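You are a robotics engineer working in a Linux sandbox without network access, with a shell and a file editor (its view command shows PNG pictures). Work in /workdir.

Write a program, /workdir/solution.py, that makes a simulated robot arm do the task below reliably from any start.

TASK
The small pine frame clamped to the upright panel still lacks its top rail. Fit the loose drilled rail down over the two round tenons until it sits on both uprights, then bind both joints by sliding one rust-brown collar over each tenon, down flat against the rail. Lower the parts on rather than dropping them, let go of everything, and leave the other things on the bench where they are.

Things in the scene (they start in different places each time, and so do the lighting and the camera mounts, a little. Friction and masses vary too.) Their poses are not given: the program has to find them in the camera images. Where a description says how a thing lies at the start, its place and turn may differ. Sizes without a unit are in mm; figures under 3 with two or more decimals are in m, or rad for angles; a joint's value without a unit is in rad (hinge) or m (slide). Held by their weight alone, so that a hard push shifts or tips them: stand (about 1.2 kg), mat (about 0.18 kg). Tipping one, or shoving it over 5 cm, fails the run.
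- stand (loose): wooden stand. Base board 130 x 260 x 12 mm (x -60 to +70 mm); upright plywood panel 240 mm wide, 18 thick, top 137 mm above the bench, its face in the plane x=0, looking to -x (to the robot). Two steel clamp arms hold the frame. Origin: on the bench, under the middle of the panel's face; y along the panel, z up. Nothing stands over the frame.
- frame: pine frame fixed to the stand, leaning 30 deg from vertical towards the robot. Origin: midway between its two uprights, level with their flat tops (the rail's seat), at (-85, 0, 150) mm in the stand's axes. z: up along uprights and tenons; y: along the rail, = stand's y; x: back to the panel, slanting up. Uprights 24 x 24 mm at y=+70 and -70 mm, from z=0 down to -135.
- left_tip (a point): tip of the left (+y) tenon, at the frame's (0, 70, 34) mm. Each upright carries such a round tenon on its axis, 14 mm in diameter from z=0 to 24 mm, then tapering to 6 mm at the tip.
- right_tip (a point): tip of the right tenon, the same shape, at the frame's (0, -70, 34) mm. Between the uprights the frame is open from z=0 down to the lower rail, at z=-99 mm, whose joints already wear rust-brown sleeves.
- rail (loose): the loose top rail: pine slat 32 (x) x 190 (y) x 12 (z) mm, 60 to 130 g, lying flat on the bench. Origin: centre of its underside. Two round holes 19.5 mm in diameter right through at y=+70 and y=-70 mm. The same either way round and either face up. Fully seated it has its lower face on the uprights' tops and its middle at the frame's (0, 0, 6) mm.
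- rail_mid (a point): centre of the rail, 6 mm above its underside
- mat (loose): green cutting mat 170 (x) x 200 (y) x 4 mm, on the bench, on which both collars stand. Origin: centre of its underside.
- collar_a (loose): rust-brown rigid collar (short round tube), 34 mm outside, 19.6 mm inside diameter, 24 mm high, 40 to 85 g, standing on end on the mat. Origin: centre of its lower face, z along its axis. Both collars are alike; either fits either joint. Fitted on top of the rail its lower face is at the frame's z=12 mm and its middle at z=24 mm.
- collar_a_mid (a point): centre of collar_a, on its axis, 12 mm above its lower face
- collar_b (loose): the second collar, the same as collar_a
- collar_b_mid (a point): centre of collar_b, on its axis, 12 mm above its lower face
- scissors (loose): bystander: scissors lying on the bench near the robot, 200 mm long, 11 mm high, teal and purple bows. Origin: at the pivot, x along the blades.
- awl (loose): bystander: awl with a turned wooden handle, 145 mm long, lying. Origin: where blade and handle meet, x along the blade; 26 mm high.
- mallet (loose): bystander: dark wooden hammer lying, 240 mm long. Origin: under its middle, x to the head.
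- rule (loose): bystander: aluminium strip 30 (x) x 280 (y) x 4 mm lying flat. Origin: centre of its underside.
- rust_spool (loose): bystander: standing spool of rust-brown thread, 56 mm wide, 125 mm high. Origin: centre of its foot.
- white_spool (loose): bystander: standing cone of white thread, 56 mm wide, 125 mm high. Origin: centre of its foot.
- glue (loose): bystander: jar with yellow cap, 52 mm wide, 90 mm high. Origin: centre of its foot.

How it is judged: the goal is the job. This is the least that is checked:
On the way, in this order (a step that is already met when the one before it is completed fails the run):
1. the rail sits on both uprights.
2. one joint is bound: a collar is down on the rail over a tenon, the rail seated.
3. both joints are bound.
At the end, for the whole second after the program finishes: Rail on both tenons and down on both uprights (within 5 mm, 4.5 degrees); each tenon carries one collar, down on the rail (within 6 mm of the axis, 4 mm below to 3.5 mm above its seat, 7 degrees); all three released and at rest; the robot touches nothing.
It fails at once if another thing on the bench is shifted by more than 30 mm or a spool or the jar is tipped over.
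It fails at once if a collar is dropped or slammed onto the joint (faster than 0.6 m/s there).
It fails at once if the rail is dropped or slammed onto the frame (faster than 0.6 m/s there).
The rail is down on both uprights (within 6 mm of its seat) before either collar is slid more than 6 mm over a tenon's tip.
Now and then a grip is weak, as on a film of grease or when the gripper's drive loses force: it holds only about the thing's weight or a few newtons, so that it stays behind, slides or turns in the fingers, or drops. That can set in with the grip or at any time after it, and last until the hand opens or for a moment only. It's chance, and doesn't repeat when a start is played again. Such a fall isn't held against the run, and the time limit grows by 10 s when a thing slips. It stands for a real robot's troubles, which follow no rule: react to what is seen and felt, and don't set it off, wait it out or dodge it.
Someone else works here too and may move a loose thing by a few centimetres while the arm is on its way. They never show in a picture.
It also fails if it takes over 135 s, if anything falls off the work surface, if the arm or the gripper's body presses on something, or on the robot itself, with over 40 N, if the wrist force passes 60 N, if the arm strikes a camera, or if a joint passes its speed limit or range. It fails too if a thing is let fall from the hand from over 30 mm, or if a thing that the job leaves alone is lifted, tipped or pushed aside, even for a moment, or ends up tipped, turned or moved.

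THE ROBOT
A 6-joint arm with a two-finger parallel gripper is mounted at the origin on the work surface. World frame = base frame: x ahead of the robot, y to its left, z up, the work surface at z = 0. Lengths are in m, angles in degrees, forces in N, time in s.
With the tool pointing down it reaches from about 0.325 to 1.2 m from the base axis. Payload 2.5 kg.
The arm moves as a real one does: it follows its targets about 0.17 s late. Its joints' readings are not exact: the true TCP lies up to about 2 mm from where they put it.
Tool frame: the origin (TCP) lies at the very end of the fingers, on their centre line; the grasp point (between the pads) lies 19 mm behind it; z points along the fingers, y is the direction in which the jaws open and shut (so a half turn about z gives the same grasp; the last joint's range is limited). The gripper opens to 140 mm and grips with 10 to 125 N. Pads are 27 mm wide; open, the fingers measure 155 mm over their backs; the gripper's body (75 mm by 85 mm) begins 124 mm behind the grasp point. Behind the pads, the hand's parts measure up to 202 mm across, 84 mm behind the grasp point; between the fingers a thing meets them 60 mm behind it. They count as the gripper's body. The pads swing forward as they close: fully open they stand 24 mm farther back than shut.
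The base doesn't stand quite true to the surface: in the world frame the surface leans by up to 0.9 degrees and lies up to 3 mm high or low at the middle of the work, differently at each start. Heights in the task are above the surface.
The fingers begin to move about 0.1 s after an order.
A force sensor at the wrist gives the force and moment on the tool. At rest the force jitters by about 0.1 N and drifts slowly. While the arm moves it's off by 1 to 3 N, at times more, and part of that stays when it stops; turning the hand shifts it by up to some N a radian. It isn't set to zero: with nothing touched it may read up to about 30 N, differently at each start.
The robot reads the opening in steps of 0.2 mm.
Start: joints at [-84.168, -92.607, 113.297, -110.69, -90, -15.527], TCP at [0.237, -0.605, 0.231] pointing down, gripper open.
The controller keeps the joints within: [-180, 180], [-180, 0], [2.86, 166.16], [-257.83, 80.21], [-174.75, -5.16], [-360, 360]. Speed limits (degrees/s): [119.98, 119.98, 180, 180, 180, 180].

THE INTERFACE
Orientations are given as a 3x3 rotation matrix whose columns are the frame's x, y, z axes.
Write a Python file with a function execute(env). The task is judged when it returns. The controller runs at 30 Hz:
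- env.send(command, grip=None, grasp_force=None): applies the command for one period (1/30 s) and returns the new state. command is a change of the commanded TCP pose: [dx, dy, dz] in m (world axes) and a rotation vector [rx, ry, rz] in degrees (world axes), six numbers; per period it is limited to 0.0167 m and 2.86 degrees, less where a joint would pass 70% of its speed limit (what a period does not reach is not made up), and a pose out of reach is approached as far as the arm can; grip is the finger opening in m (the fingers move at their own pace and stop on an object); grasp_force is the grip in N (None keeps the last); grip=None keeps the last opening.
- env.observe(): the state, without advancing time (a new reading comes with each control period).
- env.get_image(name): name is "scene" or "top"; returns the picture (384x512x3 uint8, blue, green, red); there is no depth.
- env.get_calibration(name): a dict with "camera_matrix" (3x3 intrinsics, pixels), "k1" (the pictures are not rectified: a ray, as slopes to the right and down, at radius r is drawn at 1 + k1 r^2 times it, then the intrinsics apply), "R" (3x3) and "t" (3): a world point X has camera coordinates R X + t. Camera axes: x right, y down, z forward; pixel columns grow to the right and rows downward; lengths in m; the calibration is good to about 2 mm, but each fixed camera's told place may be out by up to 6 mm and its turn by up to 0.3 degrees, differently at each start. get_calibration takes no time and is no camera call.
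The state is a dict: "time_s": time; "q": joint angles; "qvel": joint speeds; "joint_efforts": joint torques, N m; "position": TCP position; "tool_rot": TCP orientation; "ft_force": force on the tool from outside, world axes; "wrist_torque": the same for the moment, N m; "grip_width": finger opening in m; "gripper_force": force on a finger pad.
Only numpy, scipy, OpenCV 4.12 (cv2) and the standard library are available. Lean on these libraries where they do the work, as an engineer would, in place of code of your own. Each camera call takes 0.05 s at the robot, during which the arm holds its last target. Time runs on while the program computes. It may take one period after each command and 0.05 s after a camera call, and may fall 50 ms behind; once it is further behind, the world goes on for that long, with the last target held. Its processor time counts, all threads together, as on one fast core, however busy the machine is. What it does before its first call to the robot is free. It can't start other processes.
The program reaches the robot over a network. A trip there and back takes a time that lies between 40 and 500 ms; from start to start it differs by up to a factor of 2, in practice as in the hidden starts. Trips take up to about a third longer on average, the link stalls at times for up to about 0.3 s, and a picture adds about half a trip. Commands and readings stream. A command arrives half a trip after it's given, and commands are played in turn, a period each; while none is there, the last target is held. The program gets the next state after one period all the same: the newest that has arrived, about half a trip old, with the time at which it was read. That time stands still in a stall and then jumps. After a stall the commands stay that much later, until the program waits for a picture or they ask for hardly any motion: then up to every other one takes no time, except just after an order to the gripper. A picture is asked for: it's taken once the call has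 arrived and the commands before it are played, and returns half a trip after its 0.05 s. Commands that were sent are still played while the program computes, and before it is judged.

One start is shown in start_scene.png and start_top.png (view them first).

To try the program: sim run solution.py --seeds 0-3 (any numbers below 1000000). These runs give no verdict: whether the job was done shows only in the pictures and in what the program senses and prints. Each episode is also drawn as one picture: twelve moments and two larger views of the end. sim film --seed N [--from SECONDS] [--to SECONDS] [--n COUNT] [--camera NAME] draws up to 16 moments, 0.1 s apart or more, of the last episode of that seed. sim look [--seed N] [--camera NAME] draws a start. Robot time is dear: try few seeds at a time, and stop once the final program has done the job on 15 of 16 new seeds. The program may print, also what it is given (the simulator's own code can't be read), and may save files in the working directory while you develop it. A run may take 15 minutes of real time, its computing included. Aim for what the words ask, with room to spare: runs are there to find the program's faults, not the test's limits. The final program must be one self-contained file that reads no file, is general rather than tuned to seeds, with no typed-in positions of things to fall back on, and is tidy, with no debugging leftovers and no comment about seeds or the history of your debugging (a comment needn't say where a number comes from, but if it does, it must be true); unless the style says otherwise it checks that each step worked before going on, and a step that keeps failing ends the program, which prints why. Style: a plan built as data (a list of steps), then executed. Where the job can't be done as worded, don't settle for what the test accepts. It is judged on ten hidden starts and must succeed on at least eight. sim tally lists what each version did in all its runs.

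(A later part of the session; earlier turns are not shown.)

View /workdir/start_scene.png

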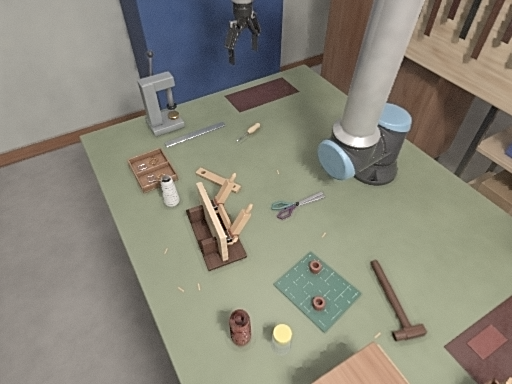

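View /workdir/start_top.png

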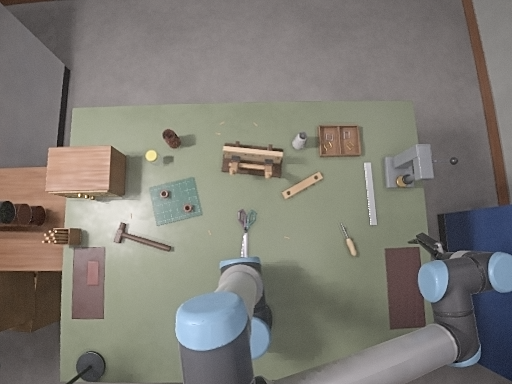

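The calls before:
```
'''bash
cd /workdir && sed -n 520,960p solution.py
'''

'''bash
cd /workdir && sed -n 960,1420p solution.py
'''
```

```text
    def pose_hand(self, look):
        self.bodies["hand"].solids = hand_model(look.opening)
        self.place("hand", None, look.tool, spread(0.9, 0.1))

    def _in_camera(self, camera, name):
        """A body's solids and pose in camera axes, and the same for all the others."""
        others = [(body.solids, self.relative(other, camera)) for other, body in self.bodies.items()
                  if body.solids and other != name and self.knows(other)]
        return self.bodies[name].solids, self.relative(name, camera), others

    def _jacobian(self, camera, name):
        """How a body's pose in a camera's axes (None: the world's) changes with the twists."""
        jacobian = np.zeros((6, len(self.mean)))
        to_camera = inv(self.pose(camera))[:3, :3]
        centre = self.pose(name)[:3, 3]
        chain = [(camera, -1)] if camera else []
        while name:
            chain.append((name, 1))
            name = self.bodies[name].parent
        for link, sign in chain:
            axes = sign * to_camera @ self.pose(self.bodies[link].parent)[:3, :3]
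            lever = to_camera @ (centre - self.pose(link)[:3, 3])
            jacobian[:, self.slot[link]] = np.block([[axes, np.cross(axes.T, lever).T],
                                                     [0 * axes, axes]])
        return jacobian

    def refine(self, look, names, start=0):
        """Update the filter by fitting the named bodies to the pictures."""
        prior_mean, prior = self.mean.copy(), inv(self.covariance)
        self.mean += start
        for softness in (1.2, 1.2, 0.6, 0, 0, 0, 0, 0):
            information, pull = prior.copy(), prior @ (prior_mean - self.mean)
            jacobians = []
            for (camera, view), name in product(look.views.items(), names):
                hessian, gradient, _ = view.align(*self._in_camera(camera, name), softness)
                jacobian = self._jacobian(camera, name)
                # No drawing is exact, least of all in its size, which tells the distance.
                along_ray = np.r_[self.relative(name, camera)[:3, 3], 0, 0, 0] * 0.02
                doubt = np.diag(spread(0.7, 0.3) ** 2) + np.outer(along_ray, along_ray)
                gain = jacobian.T @ inv(np.eye(6) + hessian @ doubt)
                information += gain @ hessian @ jacobian
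                pull += gain @ gradient
                jacobians.append(jacobian)
            step = np.linalg.solve(information, pull)
            self.mean += step
            if not softness and np.abs(np.array(jacobians) @ step / spread(0.25, 0.5)).max() < 1:
                break
        self.covariance = inv((information + information.T) / 2)

    def scorer(self, look, name, cameras=None):
        """Function that rates a stack of poses of a body in its parent against the pictures:
        it returns their likeness and how many whole views' worth of the body is in sight."""
        parent = self.bodies[name].parent
        weights = PAD_WEIGHTS if name == "hand" else WOOD_WEIGHTS
        patterns = [(Pattern(look.views[camera], weights, self.backdrops[camera],
                             *self._in_camera(camera, name)),
                     self.relative(parent, camera)) for camera in cameras or look.views]

        def score(poses):
            batches = np.array_split(poses, len(poses) // 500 + 1)
            likeness, sight = np.stack([np.hstack([pattern.compare(to_camera @ b) for b in batches])
                                        for pattern, to_camera in patterns], 1)
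            return (likeness * sight).sum(0) / (sight.sum(0) + 0.1), sight.sum(0)
        return score

    def search(self, look, name, trials, steps):
        """The best of some trial poses of a body in its parent, improved within about the
        spacing `steps` (a twist) of the trials, and its likeness."""
        score = self.scorer(look, name)
        random = np.random.default_rng(0)
        likeness = score(trials)[0]
        for scale, leaders in ((0.6, 8), (0.3, 3), (0.15, 1)):
            best = trials[np.argsort(-likeness)[:leaders]]
            twists = random.normal(size=(240 // leaders, 6)) * steps * scale
            trials = np.vstack([best] + [nudged_many(b, twists) for b in best])
            likeness = score(trials)[0]
        return trials[likeness.argmax()], likeness.max()

    def likeness(self, look, name, cameras=None):
        here = self.relative(name, self.bodies[name].parent)
        return [value[0] for value in self.scorer(look, name, cameras)(here[None])]

    def misfit(self, look, name):
        """How much of the brightness on and round a body its drawing leaves unexplained."""
        errors = np.concatenate([view.align(*self._in_camera(camera, name), 0)[2]
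                                 for camera, view in look.views.items()])
        return np.log1p(errors ** 2).mean() if len(errors) else np.inf

    def calibrate(self, look):
        """Correct both cameras by where they show the finger pads."""
        start = np.zeros_like(self.mean)
        for camera in CAMERAS:
            eye = self.pose(camera)
            shifts = grid(span(18 * MM, 2 * MM), span(18 * MM, 2 * MM), 0) @ eye[:3, :3].T
            trials = nudged_many(look.tool, np.pad(shifts, ((0, 0), (0, 3))))
            likeness = self.scorer(look, "hand", [camera])(trials)[0]
            if likeness.max() < 0.55:
                raise StepFailed(f"the {camera} camera does not show the finger pads")
            start[self.slot[camera]][:3] = -shifts[likeness.argmax()]
        self.refine(look, ["hand"], start)

    def felt_height(self, name, height, raised):
        """Update the filter with the height of a body's origin, as found by touch. The body may
        be about `raised` above the bench, on something else."""
        own_height = self.slot[name].start + 2
        self.covariance[own_height, own_height] += raised ** 2
        row, error = self._jacobian(None, name)[2], height - self.pose(name)[2, 3]
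        gain = self.covariance @ row / (row @ self.covariance @ row + (0.5 * MM) ** 2)
        self.mean += gain * error
        self.covariance -= np.outer(gain, row @ self.covariance)

    def learn_backdrops(self, look):
        """Keep the pictures with the arm and all known things painted out."""
        for camera, view in look.views.items():
            covered = view.arm.astype(np.uint8)
            solids, at, others = self._in_camera(camera, "hand")
            for solids, at in [(solids, at), *others]:
                for solid in solids:
                    corners = view.lens.pixels(carried(at, solid.points)).round().astype(np.int32)
                    cv2.fillConvexPoly(covered, cv2.convexHull(corners), 1)
            covered = grown(covered, 4)
            surroundings = filled(view.soft, ~covered, 5)
            surroundings[surroundings[..., 1] < 100] = COLOURS["bench"]   # too far in to be filled
            self.backdrops[camera] = np.where(covered[..., None], surroundings, view.soft)

    def take(self, pictures, tool, opening):
        links = arm_posture(tool[None])[1]
        look = Look(tool, opening, {name: View(self.lenses[name], picture, links, inv(self.pose(name)))
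                                    for name, picture in pictures.items()})
        self.pose_hand(look)
        return look


# ---------------------------------------------------------------- finding things

WORK_LOW, WORK_HIGH = np.array([0.1, -0.65]), np.array([0.92, 0.65])   # bench within reach
# Least likeness that counts as seeing a thing: in full view, and among the frame or the pads.
LIKELY, LIKELY_IF_SCREENED = 0.6, 0.42
IN_SIGHT = {"stand": 0.3, "rail": 0.45, "collar": 0.5}   # least share of a view's worth
UNMOVED = 8 * MM
FALLEN_MISFIT = {"rail": 0.75, "collar": 1.0}   # as a share of the misfit at rest; less means fallen

# How far a pose may be off, in the parent's axes.
ON_BENCH = {"stand": spread((20, 20, 0.3), (0.1, 0.1, 15)),
            "rail": spread((20, 20, 0.3), (0.1, 0.1, 15)),
            "collar": spread((10, 10, 1.5), (0.1, 0.1, 3))}
ASKEW = spread((20, 20, 6), (5, 5, 15))
FALLEN = spread((10, 10, 2.5), (0.1, 0.1, 15))
IN_HAND = spread((1.2, 0.3, 1.3), (0.3, 1, 0.3))
SLIPPED = spread((5, 0.3, 5), (0.3, 6, 0.3))
ON_TENON = spread((1.5, 1.5, 3), 1.5)

# Poses at the bench's origin; the collar's is between those on the mat and off it.
AT_REST = {"stand": pose(), "rail": pose(6 * MM * Z), "collar": pose(15.5 * MM * Z)}
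ON_ITS_SIDE = pose(18.5 * MM * Z, np.pi / 2 * Y)
SEARCH_STEP = {"stand": 12 * MM, "rail": 9 * MM, "collar": 5 * MM}
SEARCH_YAWS = {"stand": span(56, 8) * DEG, "rail": span(90, 7.5) * DEG, "collar": np.zeros(1)}
REDDISH_POINT = {"stand": (9 * MM, 0, 0.137), "rail": (0, 0, 0), "collar": (0, 0, 0)}


def kind(name):
    return name.split("_")[0]


def seen_likeness(scene, look, name):
    """A thing's likeness, or 0 if too little of it is in sight."""
    likeness, sight = scene.likeness(look, name)
    return likeness * (sight >= IN_SIGHT[kind(name)])


def fit(scene, look, name, parent, start, trials, steps, deviations):
    """Put a thing at the best of the trial poses in `parent`, where it must look much as it
    would at `start`, and fit it. Returns its likeness."""
    for _ in range(2):
        scene.place(name, parent, start, deviations)
        start = scene.search(look, name, trials, steps)[0]
        trials, steps = start[None], steps / 2
    scene.place(name, parent, start, deviations)
    scene.refine(look, [name])
    return seen_likeness(scene, look, name)


def promising(scene, look, name, points):
    """Which points look redder than the backdrop in some picture and are not in another collar."""
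    result = np.zeros(len(points), bool)
    for camera, view in look.views.items():
        pixels = view.lens.pixels(carried(scene.relative("bench", camera), points))
        u, v = np.clip(pixels.round().astype(int), 0, PICTURE_SIZE - 1).T
        result |= (view.soft - scene.backdrops[camera])[v, u, 1] > 7
    for other in ("collar_a", "collar_b"):
        if other != name and scene.knows(other):
            result &= norm(points - scene.relative(other, "bench")[:3, 3], axis=1) > 30 * MM
    return result


def fit_on_bench(scene, look, name, radius=None):
    """Fit a thing within `radius` of its last place, or at rest anywhere on the bench."""
    step, yaws = SEARCH_STEP[kind(name)], SEARCH_YAWS[kind(name)]
    if radius is None:
        start = moved(AT_REST[kind(name)], (*(WORK_LOW + WORK_HIGH) / 2, 0))
        reach = (WORK_HIGH - WORK_LOW) / 2
    else:
        start = scene.relative(name, "bench")
        reach, yaws = (radius, radius), yaws[np.abs(yaws) < 35 * DEG]
    twists = grid(span(reach[0], step), span(reach[1], step), 0, 0, 0, 0)
    points = carried(start, np.array(REDDISH_POINT[kind(name)])) + twists[:, :3]
    twists = twists[promising(scene, look, name, points) | ~twists.any(1)]
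    trials = nudged_many(start, (twists[:, None] + grid(0, 0, 0, 0, 0, yaws)).reshape(-1, 6))
    steps = np.array([step, step, 0, 0, 0, np.ptp(yaws) / len(yaws)])
    return fit(scene, look, name, "bench", start, trials, steps, ON_BENCH[kind(name)])


def fit_askew(scene, look, near):
    """Fit the rail as lying partly on something else."""
    twists = grid(span(8, 4) * MM, span(8, 4) * MM, np.arange(0, 24, 4) * MM, span(12, 4) * DEG, 0, 0)
    fit(scene, look, "rail", "bench", near, near @ nudged_many(np.eye(4), twists), spread(2, 2), ASKEW)


def fit_on_its_side(scene, look, name, near):
    """Fit a collar as lying on its side."""
    shifts, options = grid(span(8, 2) * MM, span(8, 2) * MM, 0, 0, 0, 0), []
    for yaw in np.arange(0, 180, 30) * DEG:
        start = pose((*near[:2, 3], 0), yaw * Z) @ ON_ITS_SIDE
        trials = nudged_many(start, shifts)
        scene.place(name, "bench", start, FALLEN)
        scene.place(name, "bench", trials[scene.scorer(look, name)(trials)[0].argmax()], FALLEN)
        before = scene.backup()
        scene.refine(look, [name])
        options.append((scene.misfit(look, name) - scene.likeness(look, name)[0], scene.backup()))
        scene.restore(before)
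    scene.restore(min(options, key=lambda option: option[0])[1])


def is_upright(scene, name):
    return abs(scene.pose(name)[2, 2]) > 0.7


def find_on_bench(scene, look, name, radius=None, may_have_fallen=False):
    """Find a thing on the bench. Returns whether it was seen; if not, the scene stays as it was."""
    before, last_place = scene.backup(), scene.pose(name) if radius else None
    likeness = fit_on_bench(scene, look, name, radius)
    unmoved = radius and norm((scene.pose(name) - last_place)[:3, 3]) < UNMOVED
    if may_have_fallen and (name == "rail" or not unmoved) and is_upright(scene, name):
        near, misfit, at_rest = scene.relative(name, "bench"), scene.misfit(look, name), scene.backup()
        scene.restore(before)
        if name == "rail":
            fit_askew(scene, look, near)
        else:
            fit_on_its_side(scene, look, name, near)
        if scene.misfit(look, name) < misfit * FALLEN_MISFIT[kind(name)]:
            likeness = seen_likeness(scene, look, name)
        else:
            scene.restore(at_rest)
    if likeness < LIKELY:
        scene.restore(before)
    return likeness >= LIKELY


def find_in_hand(scene, look, name):
    """Find a held part. A collar is mostly hidden by the pads, so it is taken to sit as it was
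    grasped unless the pictures clearly say otherwise."""
    start, before = scene.relative(name, "hand"), scene.backup()
    scene.refine(look, [name, "hand"])
    as_grasped, firm = scene.likeness(look, name)[0], scene.backup()
    scene.restore(before)
    scene.refine(look, ["hand"])
    turns = span(40, 5) * DEG if name == "rail" else 0
    trials = nudged_many(start, grid(span(21, 3) * MM, 0, span(15, 3) * MM, 0, turns, 0))
    slipped = fit(scene, look, name, "hand", start, trials, spread((3, 0, 3), (0, 5, 0)), SLIPPED)
    sunk = -look.tool[2, :3] @ (scene.relative(name, "hand") - start)[:3, 3]
    if slipped > as_grasped + (-0.03 if name == "rail" or sunk > 2 * MM else 0.06):
        return slipped > LIKELY_IF_SCREENED
    scene.restore(firm)
    return as_grasped > LIKELY_IF_SCREENED


def find_on_frame(scene, look, name, seat):
    """Find a part on its seat, stuck on the way down to it, or hanging on one tenon."""
    before = scene.backup()
    tilts = span(12, 4) * DEG if name == "rail" else 0
    trials = [nudged_many(np.eye(4), grid(0, 0, np.arange(0, 36, 4) * MM, tilts, 0, 0))]
    if name == "rail":
        swings = nudged_many(np.eye(4), grid(0, 0, 0, (-0.1, 0, 0.1), 0, span(180, 3) * DEG))
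        trials += [pose(y * Y) @ swings @ pose(-y * Y) for y in TENON_Y.values()]
    steps = spread(1, 1) * (name == "rail")
    likeness = fit(scene, look, name, "frame", seat, seat @ np.vstack(trials), steps, ON_TENON)
    seen = likeness >= (LIKELY if name == "rail" else LIKELY_IF_SCREENED)
    if not seen:
        scene.restore(before)
    return seen


# ---------------------------------------------------------------- motion

RATE = 30
GRIP_FORCE = 15     # N; light enough for a part to slide in the pads before anything is harmed
TRAVEL_SPEED, CREEP_SPEED, TURN_SPEED = 0.42, 0.004, 80 * DEG
JOINT_SHARE = 0.58  # of the joints' speed limits; the controller cuts commands short at 0.7


def trajectory(start, waypoints, speed):
    """One pose per control period along straight lines through the waypoints, with rounded
    corners and within the speed limits."""
    corners = np.array([np.zeros(6)] + [twist_between(start, w) for w in waypoints])
    twists = np.vstack([np.linspace(a, b, 40) for a, b in zip(corners, corners[1:])])
    joints = arm_posture(nudged_many(start, twists))[0]
    if not ((joints > JOINT_RANGE[:, 0]) & (joints < JOINT_RANGE[:, 1])).all():
        raise StepFailed("the way leads out of the arm's reach")
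    change = np.diff(twists, axis=0)
    turning = np.abs(np.diff(np.unwrap(joints, axis=0), axis=0)) / (JOINT_SHARE * JOINT_SPEED)
    durations = np.c_[norm(change[:, :3], axis=1) / speed,
                      norm(change[:, 3:], axis=1) / TURN_SPEED, turning].max(1)
    times = np.r_[0, np.cumsum(durations + 1e-9)]
    window = 7 if speed > 0.15 else 3
    clock = np.arange(1 - window, np.ceil(times[-1] * RATE) + window) / RATE
    twists = np.array([np.interp(clock, times, column) for column in twists.T]).T
    for _ in range(2):
        twists = uniform_filter1d(twists, window, axis=0, mode="nearest")
    return nudged_many(start, twists)


class Robot:
    """Streams commands and keeps track of the pose that they add up to."""

    def __init__(self, env):
        self.env = env
        self.state = env.observe()
        self.target = self.tool
        self.forces = deque([self.state["ft_force"]], maxlen=6)
        self.opening = self.width
        self.held_width = None

    @property
    def tool(self):
        return pose_from(self.state["tool_rot"], self.state["position"])

    @property
    def width(self):
        return self.state["grip_width"]

    @property
    def holding(self):
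        """Whether the fingers are still as far apart as when they closed on a part."""
        return self.held_width is not None and abs(self.width - self.held_width) < 4 * MM

    def force(self, readings):
        return np.mean(list(self.forces)[-readings:], axis=0)

    def effort(self, goal):
        """The turn needed to get to a pose, plus a penalty for winding up the last joint."""
        wrist = self.state["q"][5] * DEG
        wrist += (arm_posture(goal[None])[0][0, 5] - wrist + np.pi) % (2 * np.pi) - np.pi
        return norm(twist_between(self.target, goal)[3:]) + 3 * np.fmax(abs(wrist) - 220 * DEG, 0)

    def send(self, target):
        twist = twist_between(self.target, target)
        self.state = self.env.send(np.r_[twist[:3], twist[3:] / DEG], self.opening, GRIP_FORCE)
        self.target = target
        self.forces.append(self.state["ft_force"])

    def wait(self, seconds, until=lambda: False):
        """Hold still for at most `seconds`. Returns whether `until` came true."""
        for _ in range(round(seconds * RATE)):
            self.send(self.target)
            if until():
                return True
        return False

    def settle(self):
        """Wait for the readings to reach the target. If they come to rest elsewhere, a command
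        was cut short, and the target is where they are."""
        def still():
            return np.abs(self.state["qvel"]).max() < 0.4

        def arrived():
            return still() and np.abs(twist_between(self.tool, self.target) / spread(0.4, 0.1)).max() < 1
        if not self.wait(1.5, arrived) and still():
            self.target = self.tool

    def move(self, *waypoints, speed=TRAVEL_SPEED, until=lambda: False):
        """Move through the waypoints. Returns whether `until` came true and ended the move."""
        for target in trajectory(self.target, waypoints, speed):
            self.send(target)
            if until():
                return True
        return False

    def feel(self, goal, speed, limit):
        """Move to `goal` unless the force changes by `limit` or the grip changes. In that case
        go back to where it happened, since the commands run ahead of the readings. Returns
        whether the goal was reached."""
        before, holding = self.force(6), self.holding

        def disturbed():
            return norm(self.force(3) - before) > limit or self.holding != holding
        if self.move(goal, speed=speed, until=disturbed):
            self.move(self.tool, speed=0.1)
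            return False
        return True

    def touch(self, direction, distance, lead, limit):
        """Creep along `direction` until the force against it rises by `limit`, and go back to
        where it did. The commands stay within `lead` of the readings, which bounds the force
        however late the readings are. Returns whether something was touched."""
        start, before = self.target, self.force(6)
        for _ in range(20 * RATE):
            self.send(moved(self.target, direction * np.clip(
                lead - (self.target - self.tool)[:3, 3] @ direction, 0, CREEP_SPEED / RATE)))
            if (before - self.force(2)) @ direction > limit:
                self.send(moved(start, direction * ((self.tool - start)[:3, 3] @ direction)))
                return True
            if (self.target - start)[:3, 3] @ direction > distance:
                break
        return False

    def open(self, opening):
        self.opening, self.held_width = opening, None
        if not self.wait(2.5, lambda: abs(self.width - opening) < 2 * MM):
            raise StepFailed("the fingers do not open")

    def close(self):
        """Close the fingers and return the width at which they stop."""
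        start, widths = self.width, deque(maxlen=5)

        def stopped():
            widths.append((self.state["time_s"], self.width))
            times, values = np.array(widths).T
            return values[0] < start - 2 * MM and np.ptp(values) < 0.5 * MM and np.ptp(times) > 0.1
        self.opening = 0.0
        self.wait(3, stopped)
        self.held_width = self.width
        return self.held_width


# ---------------------------------------------------------------- grasps and seats

GRASP_OPENING = 66 * MM
SAFE_HEIGHT = 0.24      # of the TCP, above all that stands on the bench
HOVER = 50 * MM         # above a grasp, while looking
LOOK_GAP = 24 * MM      # between a held part and the tenons' tips, while looking
WIDTH = {"rail": 31.5 * MM, "collar": 33 * MM}   # as the fingers read it
```

```text
WIDTH = {"rail": 31.5 * MM, "collar": 33 * MM}   # as the fingers read it
HALF_HEIGHT = {"rail": 6 * MM, "collar": 12 * MM}
DOWN = pose(turn=np.pi * X)
HALF_TURN = pose(turn=np.pi * Z)

# Turns about z that leave a part as it was.
TURNS = {"rail": [np.eye(4), HALF_TURN],
         "collar": [pose(turn=yaw * DEG * Z) for yaw in range(0, 360, 10)]}
# Poses of the tool in the part's axes, each with a cost.
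ACROSS_RAIL = pose(-3 * MM * Z, np.pi / 2 * Z) @ DOWN
FROM_THE_SIDE = pose((-9 * MM, 0, 6 * MM), np.pi / 2 * Y) @ DOWN
GRASPS = {"rail": [(ACROSS_RAIL, 0), (moved(ACROSS_RAIL, 28 * MM * Y), 1.5)],
          "collar": [(pose(-4 * MM * Z) @ DOWN, 0),
                     (FROM_THE_SIDE, 1), (FROM_THE_SIDE @ HALF_TURN, 1)]}

# Seats, in the frame's axes.
RAIL_SEAT = pose(6 * MM * Z)
LEFT_SEAT = pose((0, TENON_Y["left"], 24 * MM))
RIGHT_SEAT = pose((0, TENON_Y["right"], 24 * MM))


def reachable(tool):
    joints = arm_posture(tool[None])[0][0]
    inside = (joints > JOINT_RANGE[:, 0] + 5 * DEG) & (joints < JOINT_RANGE[:, 1] - 5 * DEG)
    return inside.all() and joints[2] < 153 * DEG   # further bent, the wrist nears the shoulder


def hand_points(opening):
    """Points all over the hand, in tool axes."""
    points = np.vstack([np.linspace(a, b, 5) for solid in hand_model(opening)
                        for a, b in combinations(solid.points, 2)])
    cell = np.where(points[:, 2:] > -0.1, 0.01, 0.03)
    return points[np.unique(np.c_[points // cell, cell], axis=0, return_index=True)[1]]


OPEN_HAND = hand_points(GRASP_OPENING)


def clearance(scene, points, ignore):
    """About the least distance from some points to the known things."""
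    least = np.inf
    for name, body in scene.bodies.items():
        if name not in ("hand", ignore) and body.solids and scene.knows(name):
            local = carried(inv(scene.pose(name)), points).T
            for solid in body.solids:
                least = min(least, (solid.planes[:, :3] @ local + solid.planes[:, 3:]).max(0).min())
    return least


def clutter_map(scene):
    """Per pixel of the top camera, how much of the bench round it is taken by other things."""
    backdrop = scene.backdrops["top"].clip(0, 255).astype(np.uint8)
    odd = np.dstack([cv2.absdiff(channel, cv2.medianBlur(channel, 21))
                     for channel in cv2.split(backdrop)]) > (40, 4)
    return blur(odd.any(2).astype(np.float32), 1.5)


def way_out(scene, name):
    """Direction in which a part comes free."""
    return scene.pose("frame")[:3, 2] if scene.bodies[name].parent == "frame" else Z


def towards_camera(scene, point):
    """Level direction from a point to the oblique camera."""
    direction = (scene.pose("scene")[:3, 3] - point) * (1, 1, 0)
    return direction / norm(direction)


def hover_over(scene, name, tool):
    """Where to look from before a grasp: above it, and clear of the oblique camera's view."""
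    return moved(tool, HOVER * way_out(scene, name) - 30 * MM * towards_camera(scene, tool[:3, 3]))


def choose_grasp(job, name):
    """A turn of the part and a grasp that leave room round the hand and are quick to reach.
    Best with the jaws closing along the camera's view, in which the part's place is least sure."""
    scene, options = job.scene, []
    part, out = scene.pose(name), way_out(scene, name)
    for flip, turn, (grasp, cost) in product((np.eye(4), DOWN), TURNS[kind(name)], GRASPS[kind(name)]):
        turned = part @ flip @ turn
        tool = turned @ grasp
        if tool[:3, 2] @ out < -0.9:
            cost += (job.robot.effort(tool) + 30 * (1 + tool[:3, 2] @ out) + 2 * turned[0, 2]
                     + 2 * abs(tool[:3, 0] @ towards_camera(scene, tool[:3, 3])))
            options.append((cost, tool, flip @ turn, grasp))
    clutter, best_cost, best = clutter_map(scene), np.inf, None
    for cost, tool, turn, grasp in sorted(options, key=lambda option: option[0]):
        if cost >= best_cost:
            break
        hover = hover_over(scene, name, tool)
        way = [tool, hover, moved(hover, 80 * MM * Z)]
        if not all(map(reachable, way)):
            continue
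        room = clearance(scene, np.vstack([carried(at, OPEN_HAND) for at in way]), name)
        fingers = carried(inv(scene.pose("top")) @ tool, grid((-12, 0, 12), span(42, 7), 0) * MM)
        u, v = np.clip(scene.lenses["top"].pixels(fingers).round().astype(int), 0, PICTURE_SIZE - 1).T
        cost += 200 * max(25 * MM - room, 0) + 15 * clutter[v, u].mean()
        if room > 3 * MM and cost < best_cost:
            best_cost, best = cost, (turn, grasp)
    if best is None:
        raise StepFailed(f"there is no room to grasp {name}")
    return best


def seated_tool(job, name, seat):
    """Tool pose that puts the held part on its seat. Of the equal ones, that which keeps the
    hand upright and its jaws along the rail, so that the cameras look in between the pads."""
    scene = job.scene
    seat = scene.pose("frame") @ seat
    to_tool = inv(scene.pose(name)) @ scene.bodies["hand"].anchor

    def cost(tool):
        return 10 * tool[2, 2] + 2 * abs(tool[:3, 1] @ seat[:3, 0]) + 0.5 * job.robot.effort(tool)
    return min((seat @ turn @ to_tool for turn in TURNS[kind(name)]), key=cost)


def entry_height(name, seat):
    """How far above its seat a part's lower face is level with the tenons' tips."""
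    return TENON_LENGTH + HALF_HEIGHT[kind(name)] - seat[2, 3]


def is_seated(scene, name, seat):
    if scene.bodies[name].parent != "frame":
        return False
    offset = inv(seat) @ scene.relative(name, "frame")
    return (norm(offset[:2, 3]) < 8 * MM and abs(offset[2, 3]) < 5 * MM
            and abs(offset[2, 1]) < np.sin((4 if name == "rail" else 10) * DEG))


# ---------------------------------------------------------------- the job

class Job:
    """What the steps share."""

    def __init__(self, env):
        self.env = env
        self.robot = Robot(env)
        self.scene = Scene({name: env.get_calibration(name) for name in CAMERAS})
        self.home = self.robot.tool     # out of both cameras' way
        self.fitted = set()             # parts that were seen on their seats
        self.shown_at = []              # where the pads have been shown to the cameras
        self.picked_at = None           # tool pose of the last grasp on the bench
        self.picked_from = None         # the part's pose on the bench before that grasp
        self.touched_at = []            # where the bench has been felt
        self.has_slipped = False
        self.overview = self.look()

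    @property
    def axis(self):
        """Direction of the tenons."""
        return self.scene.pose("frame")[:3, 2]

    def look(self):
        self.robot.wait(0.25)
        pictures = {name: self.env.get_image(name) for name in CAMERAS}
        self.robot.settle()
        return self.scene.take(pictures, self.robot.tool, self.robot.width)

    def travel(self, goal, approach=Z):
        """Go to `goal` over the top of everything, coming down along the line `approach`."""
        here, waypoints = self.robot.target, [goal]
        if norm((goal - here)[:2, 3]) > 80 * MM or norm(twist_between(here, goal)[3:]) > 45 * DEG:
            waypoints = [moved(here, Z * max(SAFE_HEIGHT - here[2, 3], 0)),
                         moved(goal, approach * max(SAFE_HEIGHT - goal[2, 3], 0) / approach[2]),
                         goal]
        self.robot.move(*waypoints)

    def find_stand(self, look):
        if not find_on_bench(self.scene, look, "stand", radius=60 * MM):
            raise StepFailed("the stand is not to be seen")

    def check_grip(self, name):
        if not self.robot.holding:
            self.has_slipped = True
            raise StepFailed(f"{name} has slipped")


def calibrate(job, side):
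    """Show the shut pads to both cameras on one side of the bench, against a plain background
    and askew to the rows of pixels."""
    around_pads = grid(span(24, 8), (-16, 0, 16), np.arange(-48, 17, 8)) * MM

    def unfitness(tool):
        total = 40 * abs(abs(tool[1, 3]) - 0.2)
        total += 100 * sum(norm((tool - shown)[:3, 3]) < 60 * MM for shown in job.shown_at)
        for camera, view in job.overview.views.items():
            pixels = view.lens.pixels(carried(inv(job.scene.pose(camera)) @ tool, around_pads))
            behind = cv2.remap(view.image, pixels[None].astype(np.float32), None, cv2.INTER_LINEAR)[0]
            plain = np.median(behind[:, 0]), COLOURS["bench"][1]
            total += np.abs(behind - plain).mean(0) @ PAD_WEIGHTS + max(100 - plain[0], 0)
        return total

    spots = [pose((x, y, SAFE_HEIGHT - 0.015), yaw * DEG * Z)
             @ pose(turn=-58 * DEG * Y) @ DOWN @ pose(turn=np.pi / 2 * Z)
             for x, y, yaw in grid(np.linspace(0.56, 0.72, 6),
                                   np.linspace(0.1, 0.38, 8) * np.sign(TENON_Y[side]), (-20, 20))]
    job.shown_at.append(min(filter(reachable, spots), key=unfitness))
    job.robot.opening = 0.0
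    job.travel(job.shown_at[-1])
    job.scene.calibrate(job.look())


def survey(job):
    """Find the stand and the loose parts in pictures that the arm is out of."""
    if job.overview is None:
        job.travel(job.home)
        job.overview = job.look()
    look, job.overview = job.overview, None
    job.scene.pose_hand(look)
    for name in ("stand", "rail", "collar_a", "collar_b"):
        if not find_on_bench(job.scene, look, name):
            raise StepFailed(f"{name} is not to be seen")
    job.scene.learn_backdrops(look)


def empty_hand(job, name):
    """After a grasp that went wrong: set down what is left in the hand where it was picked up.
    The part is expected there if the hand is there, and is lost otherwise."""
    robot = job.robot
    robot.wait(0.3)
    if robot.width > 5 * MM:
        job.travel(moved(job.picked_at, 70 * MM * Z))
        robot.settle()
        robot.feel(moved(job.picked_at, 2 * MM * Z), speed=0.03, limit=8)
        robot.settle()
        robot.open(GRASP_OPENING)
        robot.move(moved(robot.target, HOVER * Z), speed=0.15)
    if norm((robot.target - job.picked_at)[:2, 3]) < UNMOVED:
        job.scene.place(name, "bench", job.picked_from, ON_BENCH[kind(name)])
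    else:
        job.scene.forget(name)


def search_for(job, name, seat):
    """Find a part that has got away: from here if it shows well, else with the arm out of the way."""
    scene = job.scene
    for from_home in (False, True):
        if from_home:
            job.travel(job.home)
        look = job.look()
        job.find_stand(look)
        if find_on_frame(scene, look, name, seat):
            return
        if find_on_bench(scene, look, name, may_have_fallen=True):
            likeness, sight = scene.likeness(look, name)
            if from_home or (likeness > 0.68 and (sight > 1.6 or is_upright(scene, name))):
                return
            scene.forget(name)
    raise StepFailed(f"{name} is not to be seen")


def approach(job, name, seat):
    """Go over a part and look again, until it is found where it was expected."""
    scene, seen_from_home = job.scene, False
    for _ in range(5):
        before = scene.pose(name)
        turn, grasp = choose_grasp(job, name)
        job.travel(hover_over(scene, name, before @ turn @ grasp))
        look = job.look()
        scene.refine(look, ["hand"])
        sight = scene.likeness(look, name)[1]
        hidden = sight < IN_SIGHT[kind(name)] + 0.1
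        if hidden and seen_from_home:
            return
        if hidden:
            job.travel(job.home)
            look, seen_from_home = job.look(), True
        if scene.bodies[name].parent == "frame":
            seen = find_on_frame(scene, look, name, seat)
        else:
            seen = find_on_bench(scene, look, name, 70 * MM, may_have_fallen=name != "rail" or job.has_slipped)
        if not seen:
            scene.forget(name)
            raise StepFailed(f"{name} is no longer where it was")
        if not hidden and norm((scene.pose(name) - before)[:3, 3]) < UNMOVED:
            return
    raise StepFailed(f"{name} does not stay in its place")


def feel_bench(job, tool):
    """Put the open fingers down on the bench astride the rail: it is too thin to be grasped by
    the height that the cameras give. After a fall it may lie on something flat."""
    robot, raised = job.robot, 8 * MM * job.has_slipped
    robot.move(moved(tool, 30 * MM * Z), moved(tool, (4 * MM + raised) * Z), speed=0.08)
    robot.settle()
    robot.wait(0.2)
    if not robot.touch(-Z, 20 * MM + raised, lead=1 * MM, limit=1.5):
        robot.move(moved(tool, HOVER * Z), speed=0.1)
        raise StepFailed("the fingers do not reach the bench")
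    job.touched_at.append(tool)
    underside = robot.target[2, 3] + pad_setback(GRASP_OPENING)
    job.scene.felt_height("rail", underside + HALF_HEIGHT["rail"], raised)


def pick(job, name, seat):
    """Find a part, grasp it and lift it clear."""
    robot, scene = job.robot, job.scene
    if robot.held_width is not None:
        empty_hand(job, name)
    robot.opening, robot.held_width = GRASP_OPENING, None
    if not scene.knows(name):
        search_for(job, name, seat)
    if not is_seated(scene, name, seat):
        approach(job, name, seat)
    if is_seated(scene, name, seat):
        job.fitted.add(name)    # it slid home by itself
        return
    turn, grasp = choose_grasp(job, name)
    tool, out = scene.pose(name) @ turn @ grasp, way_out(scene, name)
    if (name == "rail" and scene.relative(name, "bench")[2, 3] < HALF_HEIGHT["rail"] + 3 * MM
            and all(norm((tool - felt)[:2, 3]) > 60 * MM for felt in job.touched_at)):
        feel_bench(job, tool)
        tool = scene.pose(name) @ turn @ grasp
        robot.move(tool, speed=0.05)
    else:
        robot.move(moved(tool, 32 * MM * out), tool, speed=0.08)
    robot.settle()
    width = robot.close()
    if abs(width - WIDTH[kind(name)]) > 3 * MM:
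        robot.open(GRASP_OPENING)
        robot.move(moved(tool, HOVER * out), hover_over(scene, name, tool), speed=0.1)
        scene.forget(name)
        raise StepFailed(f"the fingers closed to {width / MM:.0f} mm, not on {name}")
    if scene.bodies[name].parent == "bench":
        job.picked_at, job.picked_from = tool, scene.relative(name, "bench")
    scene.place(name, "hand", inv(grasp), IN_HAND)
    robot.move(moved(tool, HOVER * out), speed=0.12)
    robot.settle()
    job.check_grip(name)


def line_up(job, name, seat):
    """Hold the part over its seat, and look where the stand is and how the part sits in the hand."""
    scene = job.scene
    for _ in range(4):
        job.check_grip(name)
        before = seated_tool(job, name, seat)
        job.travel(moved(before, (entry_height(name, seat) + LOOK_GAP) * job.axis), job.axis)
        look = job.look()
        job.check_grip(name)
        job.find_stand(look)
        if not find_in_hand(scene, look, name):
            raise StepFailed(f"{name} is not to be seen in the hand")
        change = twist_between(before, seated_tool(job, name, seat))
        if np.abs(change / spread(8, 8)).max() < 1:
            return
    raise StepFailed(f"{name} does not come to rest over its seat")


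def lower(job, name, seat):
    """Slide the part down the tenons until it is felt to sit."""
    robot, axis = job.robot, job.axis
    seated, entry = seated_tool(job, name, seat), entry_height(name, seat)
    if name != "rail":
        # Pads that reach below a collar meet the rail first.
        pads = carried(inv(job.scene.relative(name, "hand")), grid((-13.5, 13.5), 0, (0, -40)) * MM)
        pads_first = max(-HALF_HEIGHT["collar"] - pads[:, 2].min(), 0)
        seated, entry = moved(seated, pads_first * axis), entry - pads_first

    robot.move(moved(seated, (entry + 14 * MM) * axis), moved(seated, (entry + 5 * MM) * axis),
               speed=0.06, until=lambda: not robot.holding)
    touched = not (robot.holding and robot.feel(moved(seated, 5 * MM * axis), speed=0.018, limit=5))
    if not touched:
        robot.settle()
        touched = robot.touch(-axis, 11 * MM, lead=1.3 * MM, limit=1.5)
    robot.settle()
    height = (robot.target - seated)[:3, 3] @ axis
    if robot.holding and touched and height < 10 * MM:
        return
    robot.wait(0.3)
    if name != "rail" and robot.width < 17 * MM:
        robot.open(GRASP_OPENING)   # the fingers are empty, or have closed on the tenon
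        job.scene.forget(name)
    robot.move(moved(seated, (entry + LOOK_GAP) * axis), speed=0.06)
    job.check_grip(name)
    raise StepFailed(f"{name} was {'stopped' if touched else 'not felt'} at {height / MM:.0f} mm")


def let_go(job, name, seat):
    """Open the fingers, draw back, and look whether the part sits as it should."""
    robot, scene = job.robot, job.scene
    robot.open(WIDTH[kind(name)] + 20 * MM)
    scene.place(name, "frame", seat, ON_TENON)
    clear = moved(robot.target, 40 * MM * job.axis)
    robot.move(clear, moved(clear, 50 * MM * Z), speed=0.15)
    look = job.look()
    if not (find_on_bench(scene, look, "stand", radius=24 * MM)
            and find_on_frame(scene, look, name, seat) and is_seated(scene, name, seat)):
        scene.forget(name)
        raise StepFailed(f"{name} is not seen on its seat")
    job.fitted.add(name)


# ---------------------------------------------------------------- the plan

@dataclass
class Step:
    action: Callable
    subject: str = ""
    arguments: tuple = ()
    back: int = 0       # how many steps to go back after a failure
    tries: int = 5


def fitting(name, seat):
    return [Step(pick, name, (name, seat)),
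            Step(line_up, name, (name, seat), back=1),
            Step(lower, name, (name, seat), back=1),
            Step(let_go, name, (name, seat), back=3)]


PLAN = [
    Step(calibrate, "right side", ("right",)),
    Step(calibrate, "left side", ("left",)),
    Step(survey, "bench"),
    *fitting("rail", RAIL_SEAT),
    *fitting("collar_a", LEFT_SEAT),
    *fitting("collar_b", RIGHT_SEAT),
]


def execute(env):
    cv2.setNumThreads(1)
    job = Job(env)
    failures = [0] * len(PLAN)
    index = 0
    while index < len(PLAN):
        step = PLAN[index]
        label = f"{step.action.__name__} ({step.subject})"
        try:
            if step.subject not in job.fitted:
                step.action(job, *step.arguments)
                print(f"{job.robot.state['time_s']:5.1f} s  {label}: done")
            index += 1
        except StepFailed as reason:
            print(f"{job.robot.state['time_s']:5.1f} s  {label} failed: {reason}")
            failures[index] += 1
            if failures[index] >= step.tries:
                print(f"Giving up after {step.tries} failures of {label}: {reason}")
                return
            index -= step.back
    print("The rail and both collars were seen on their seats.")
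```

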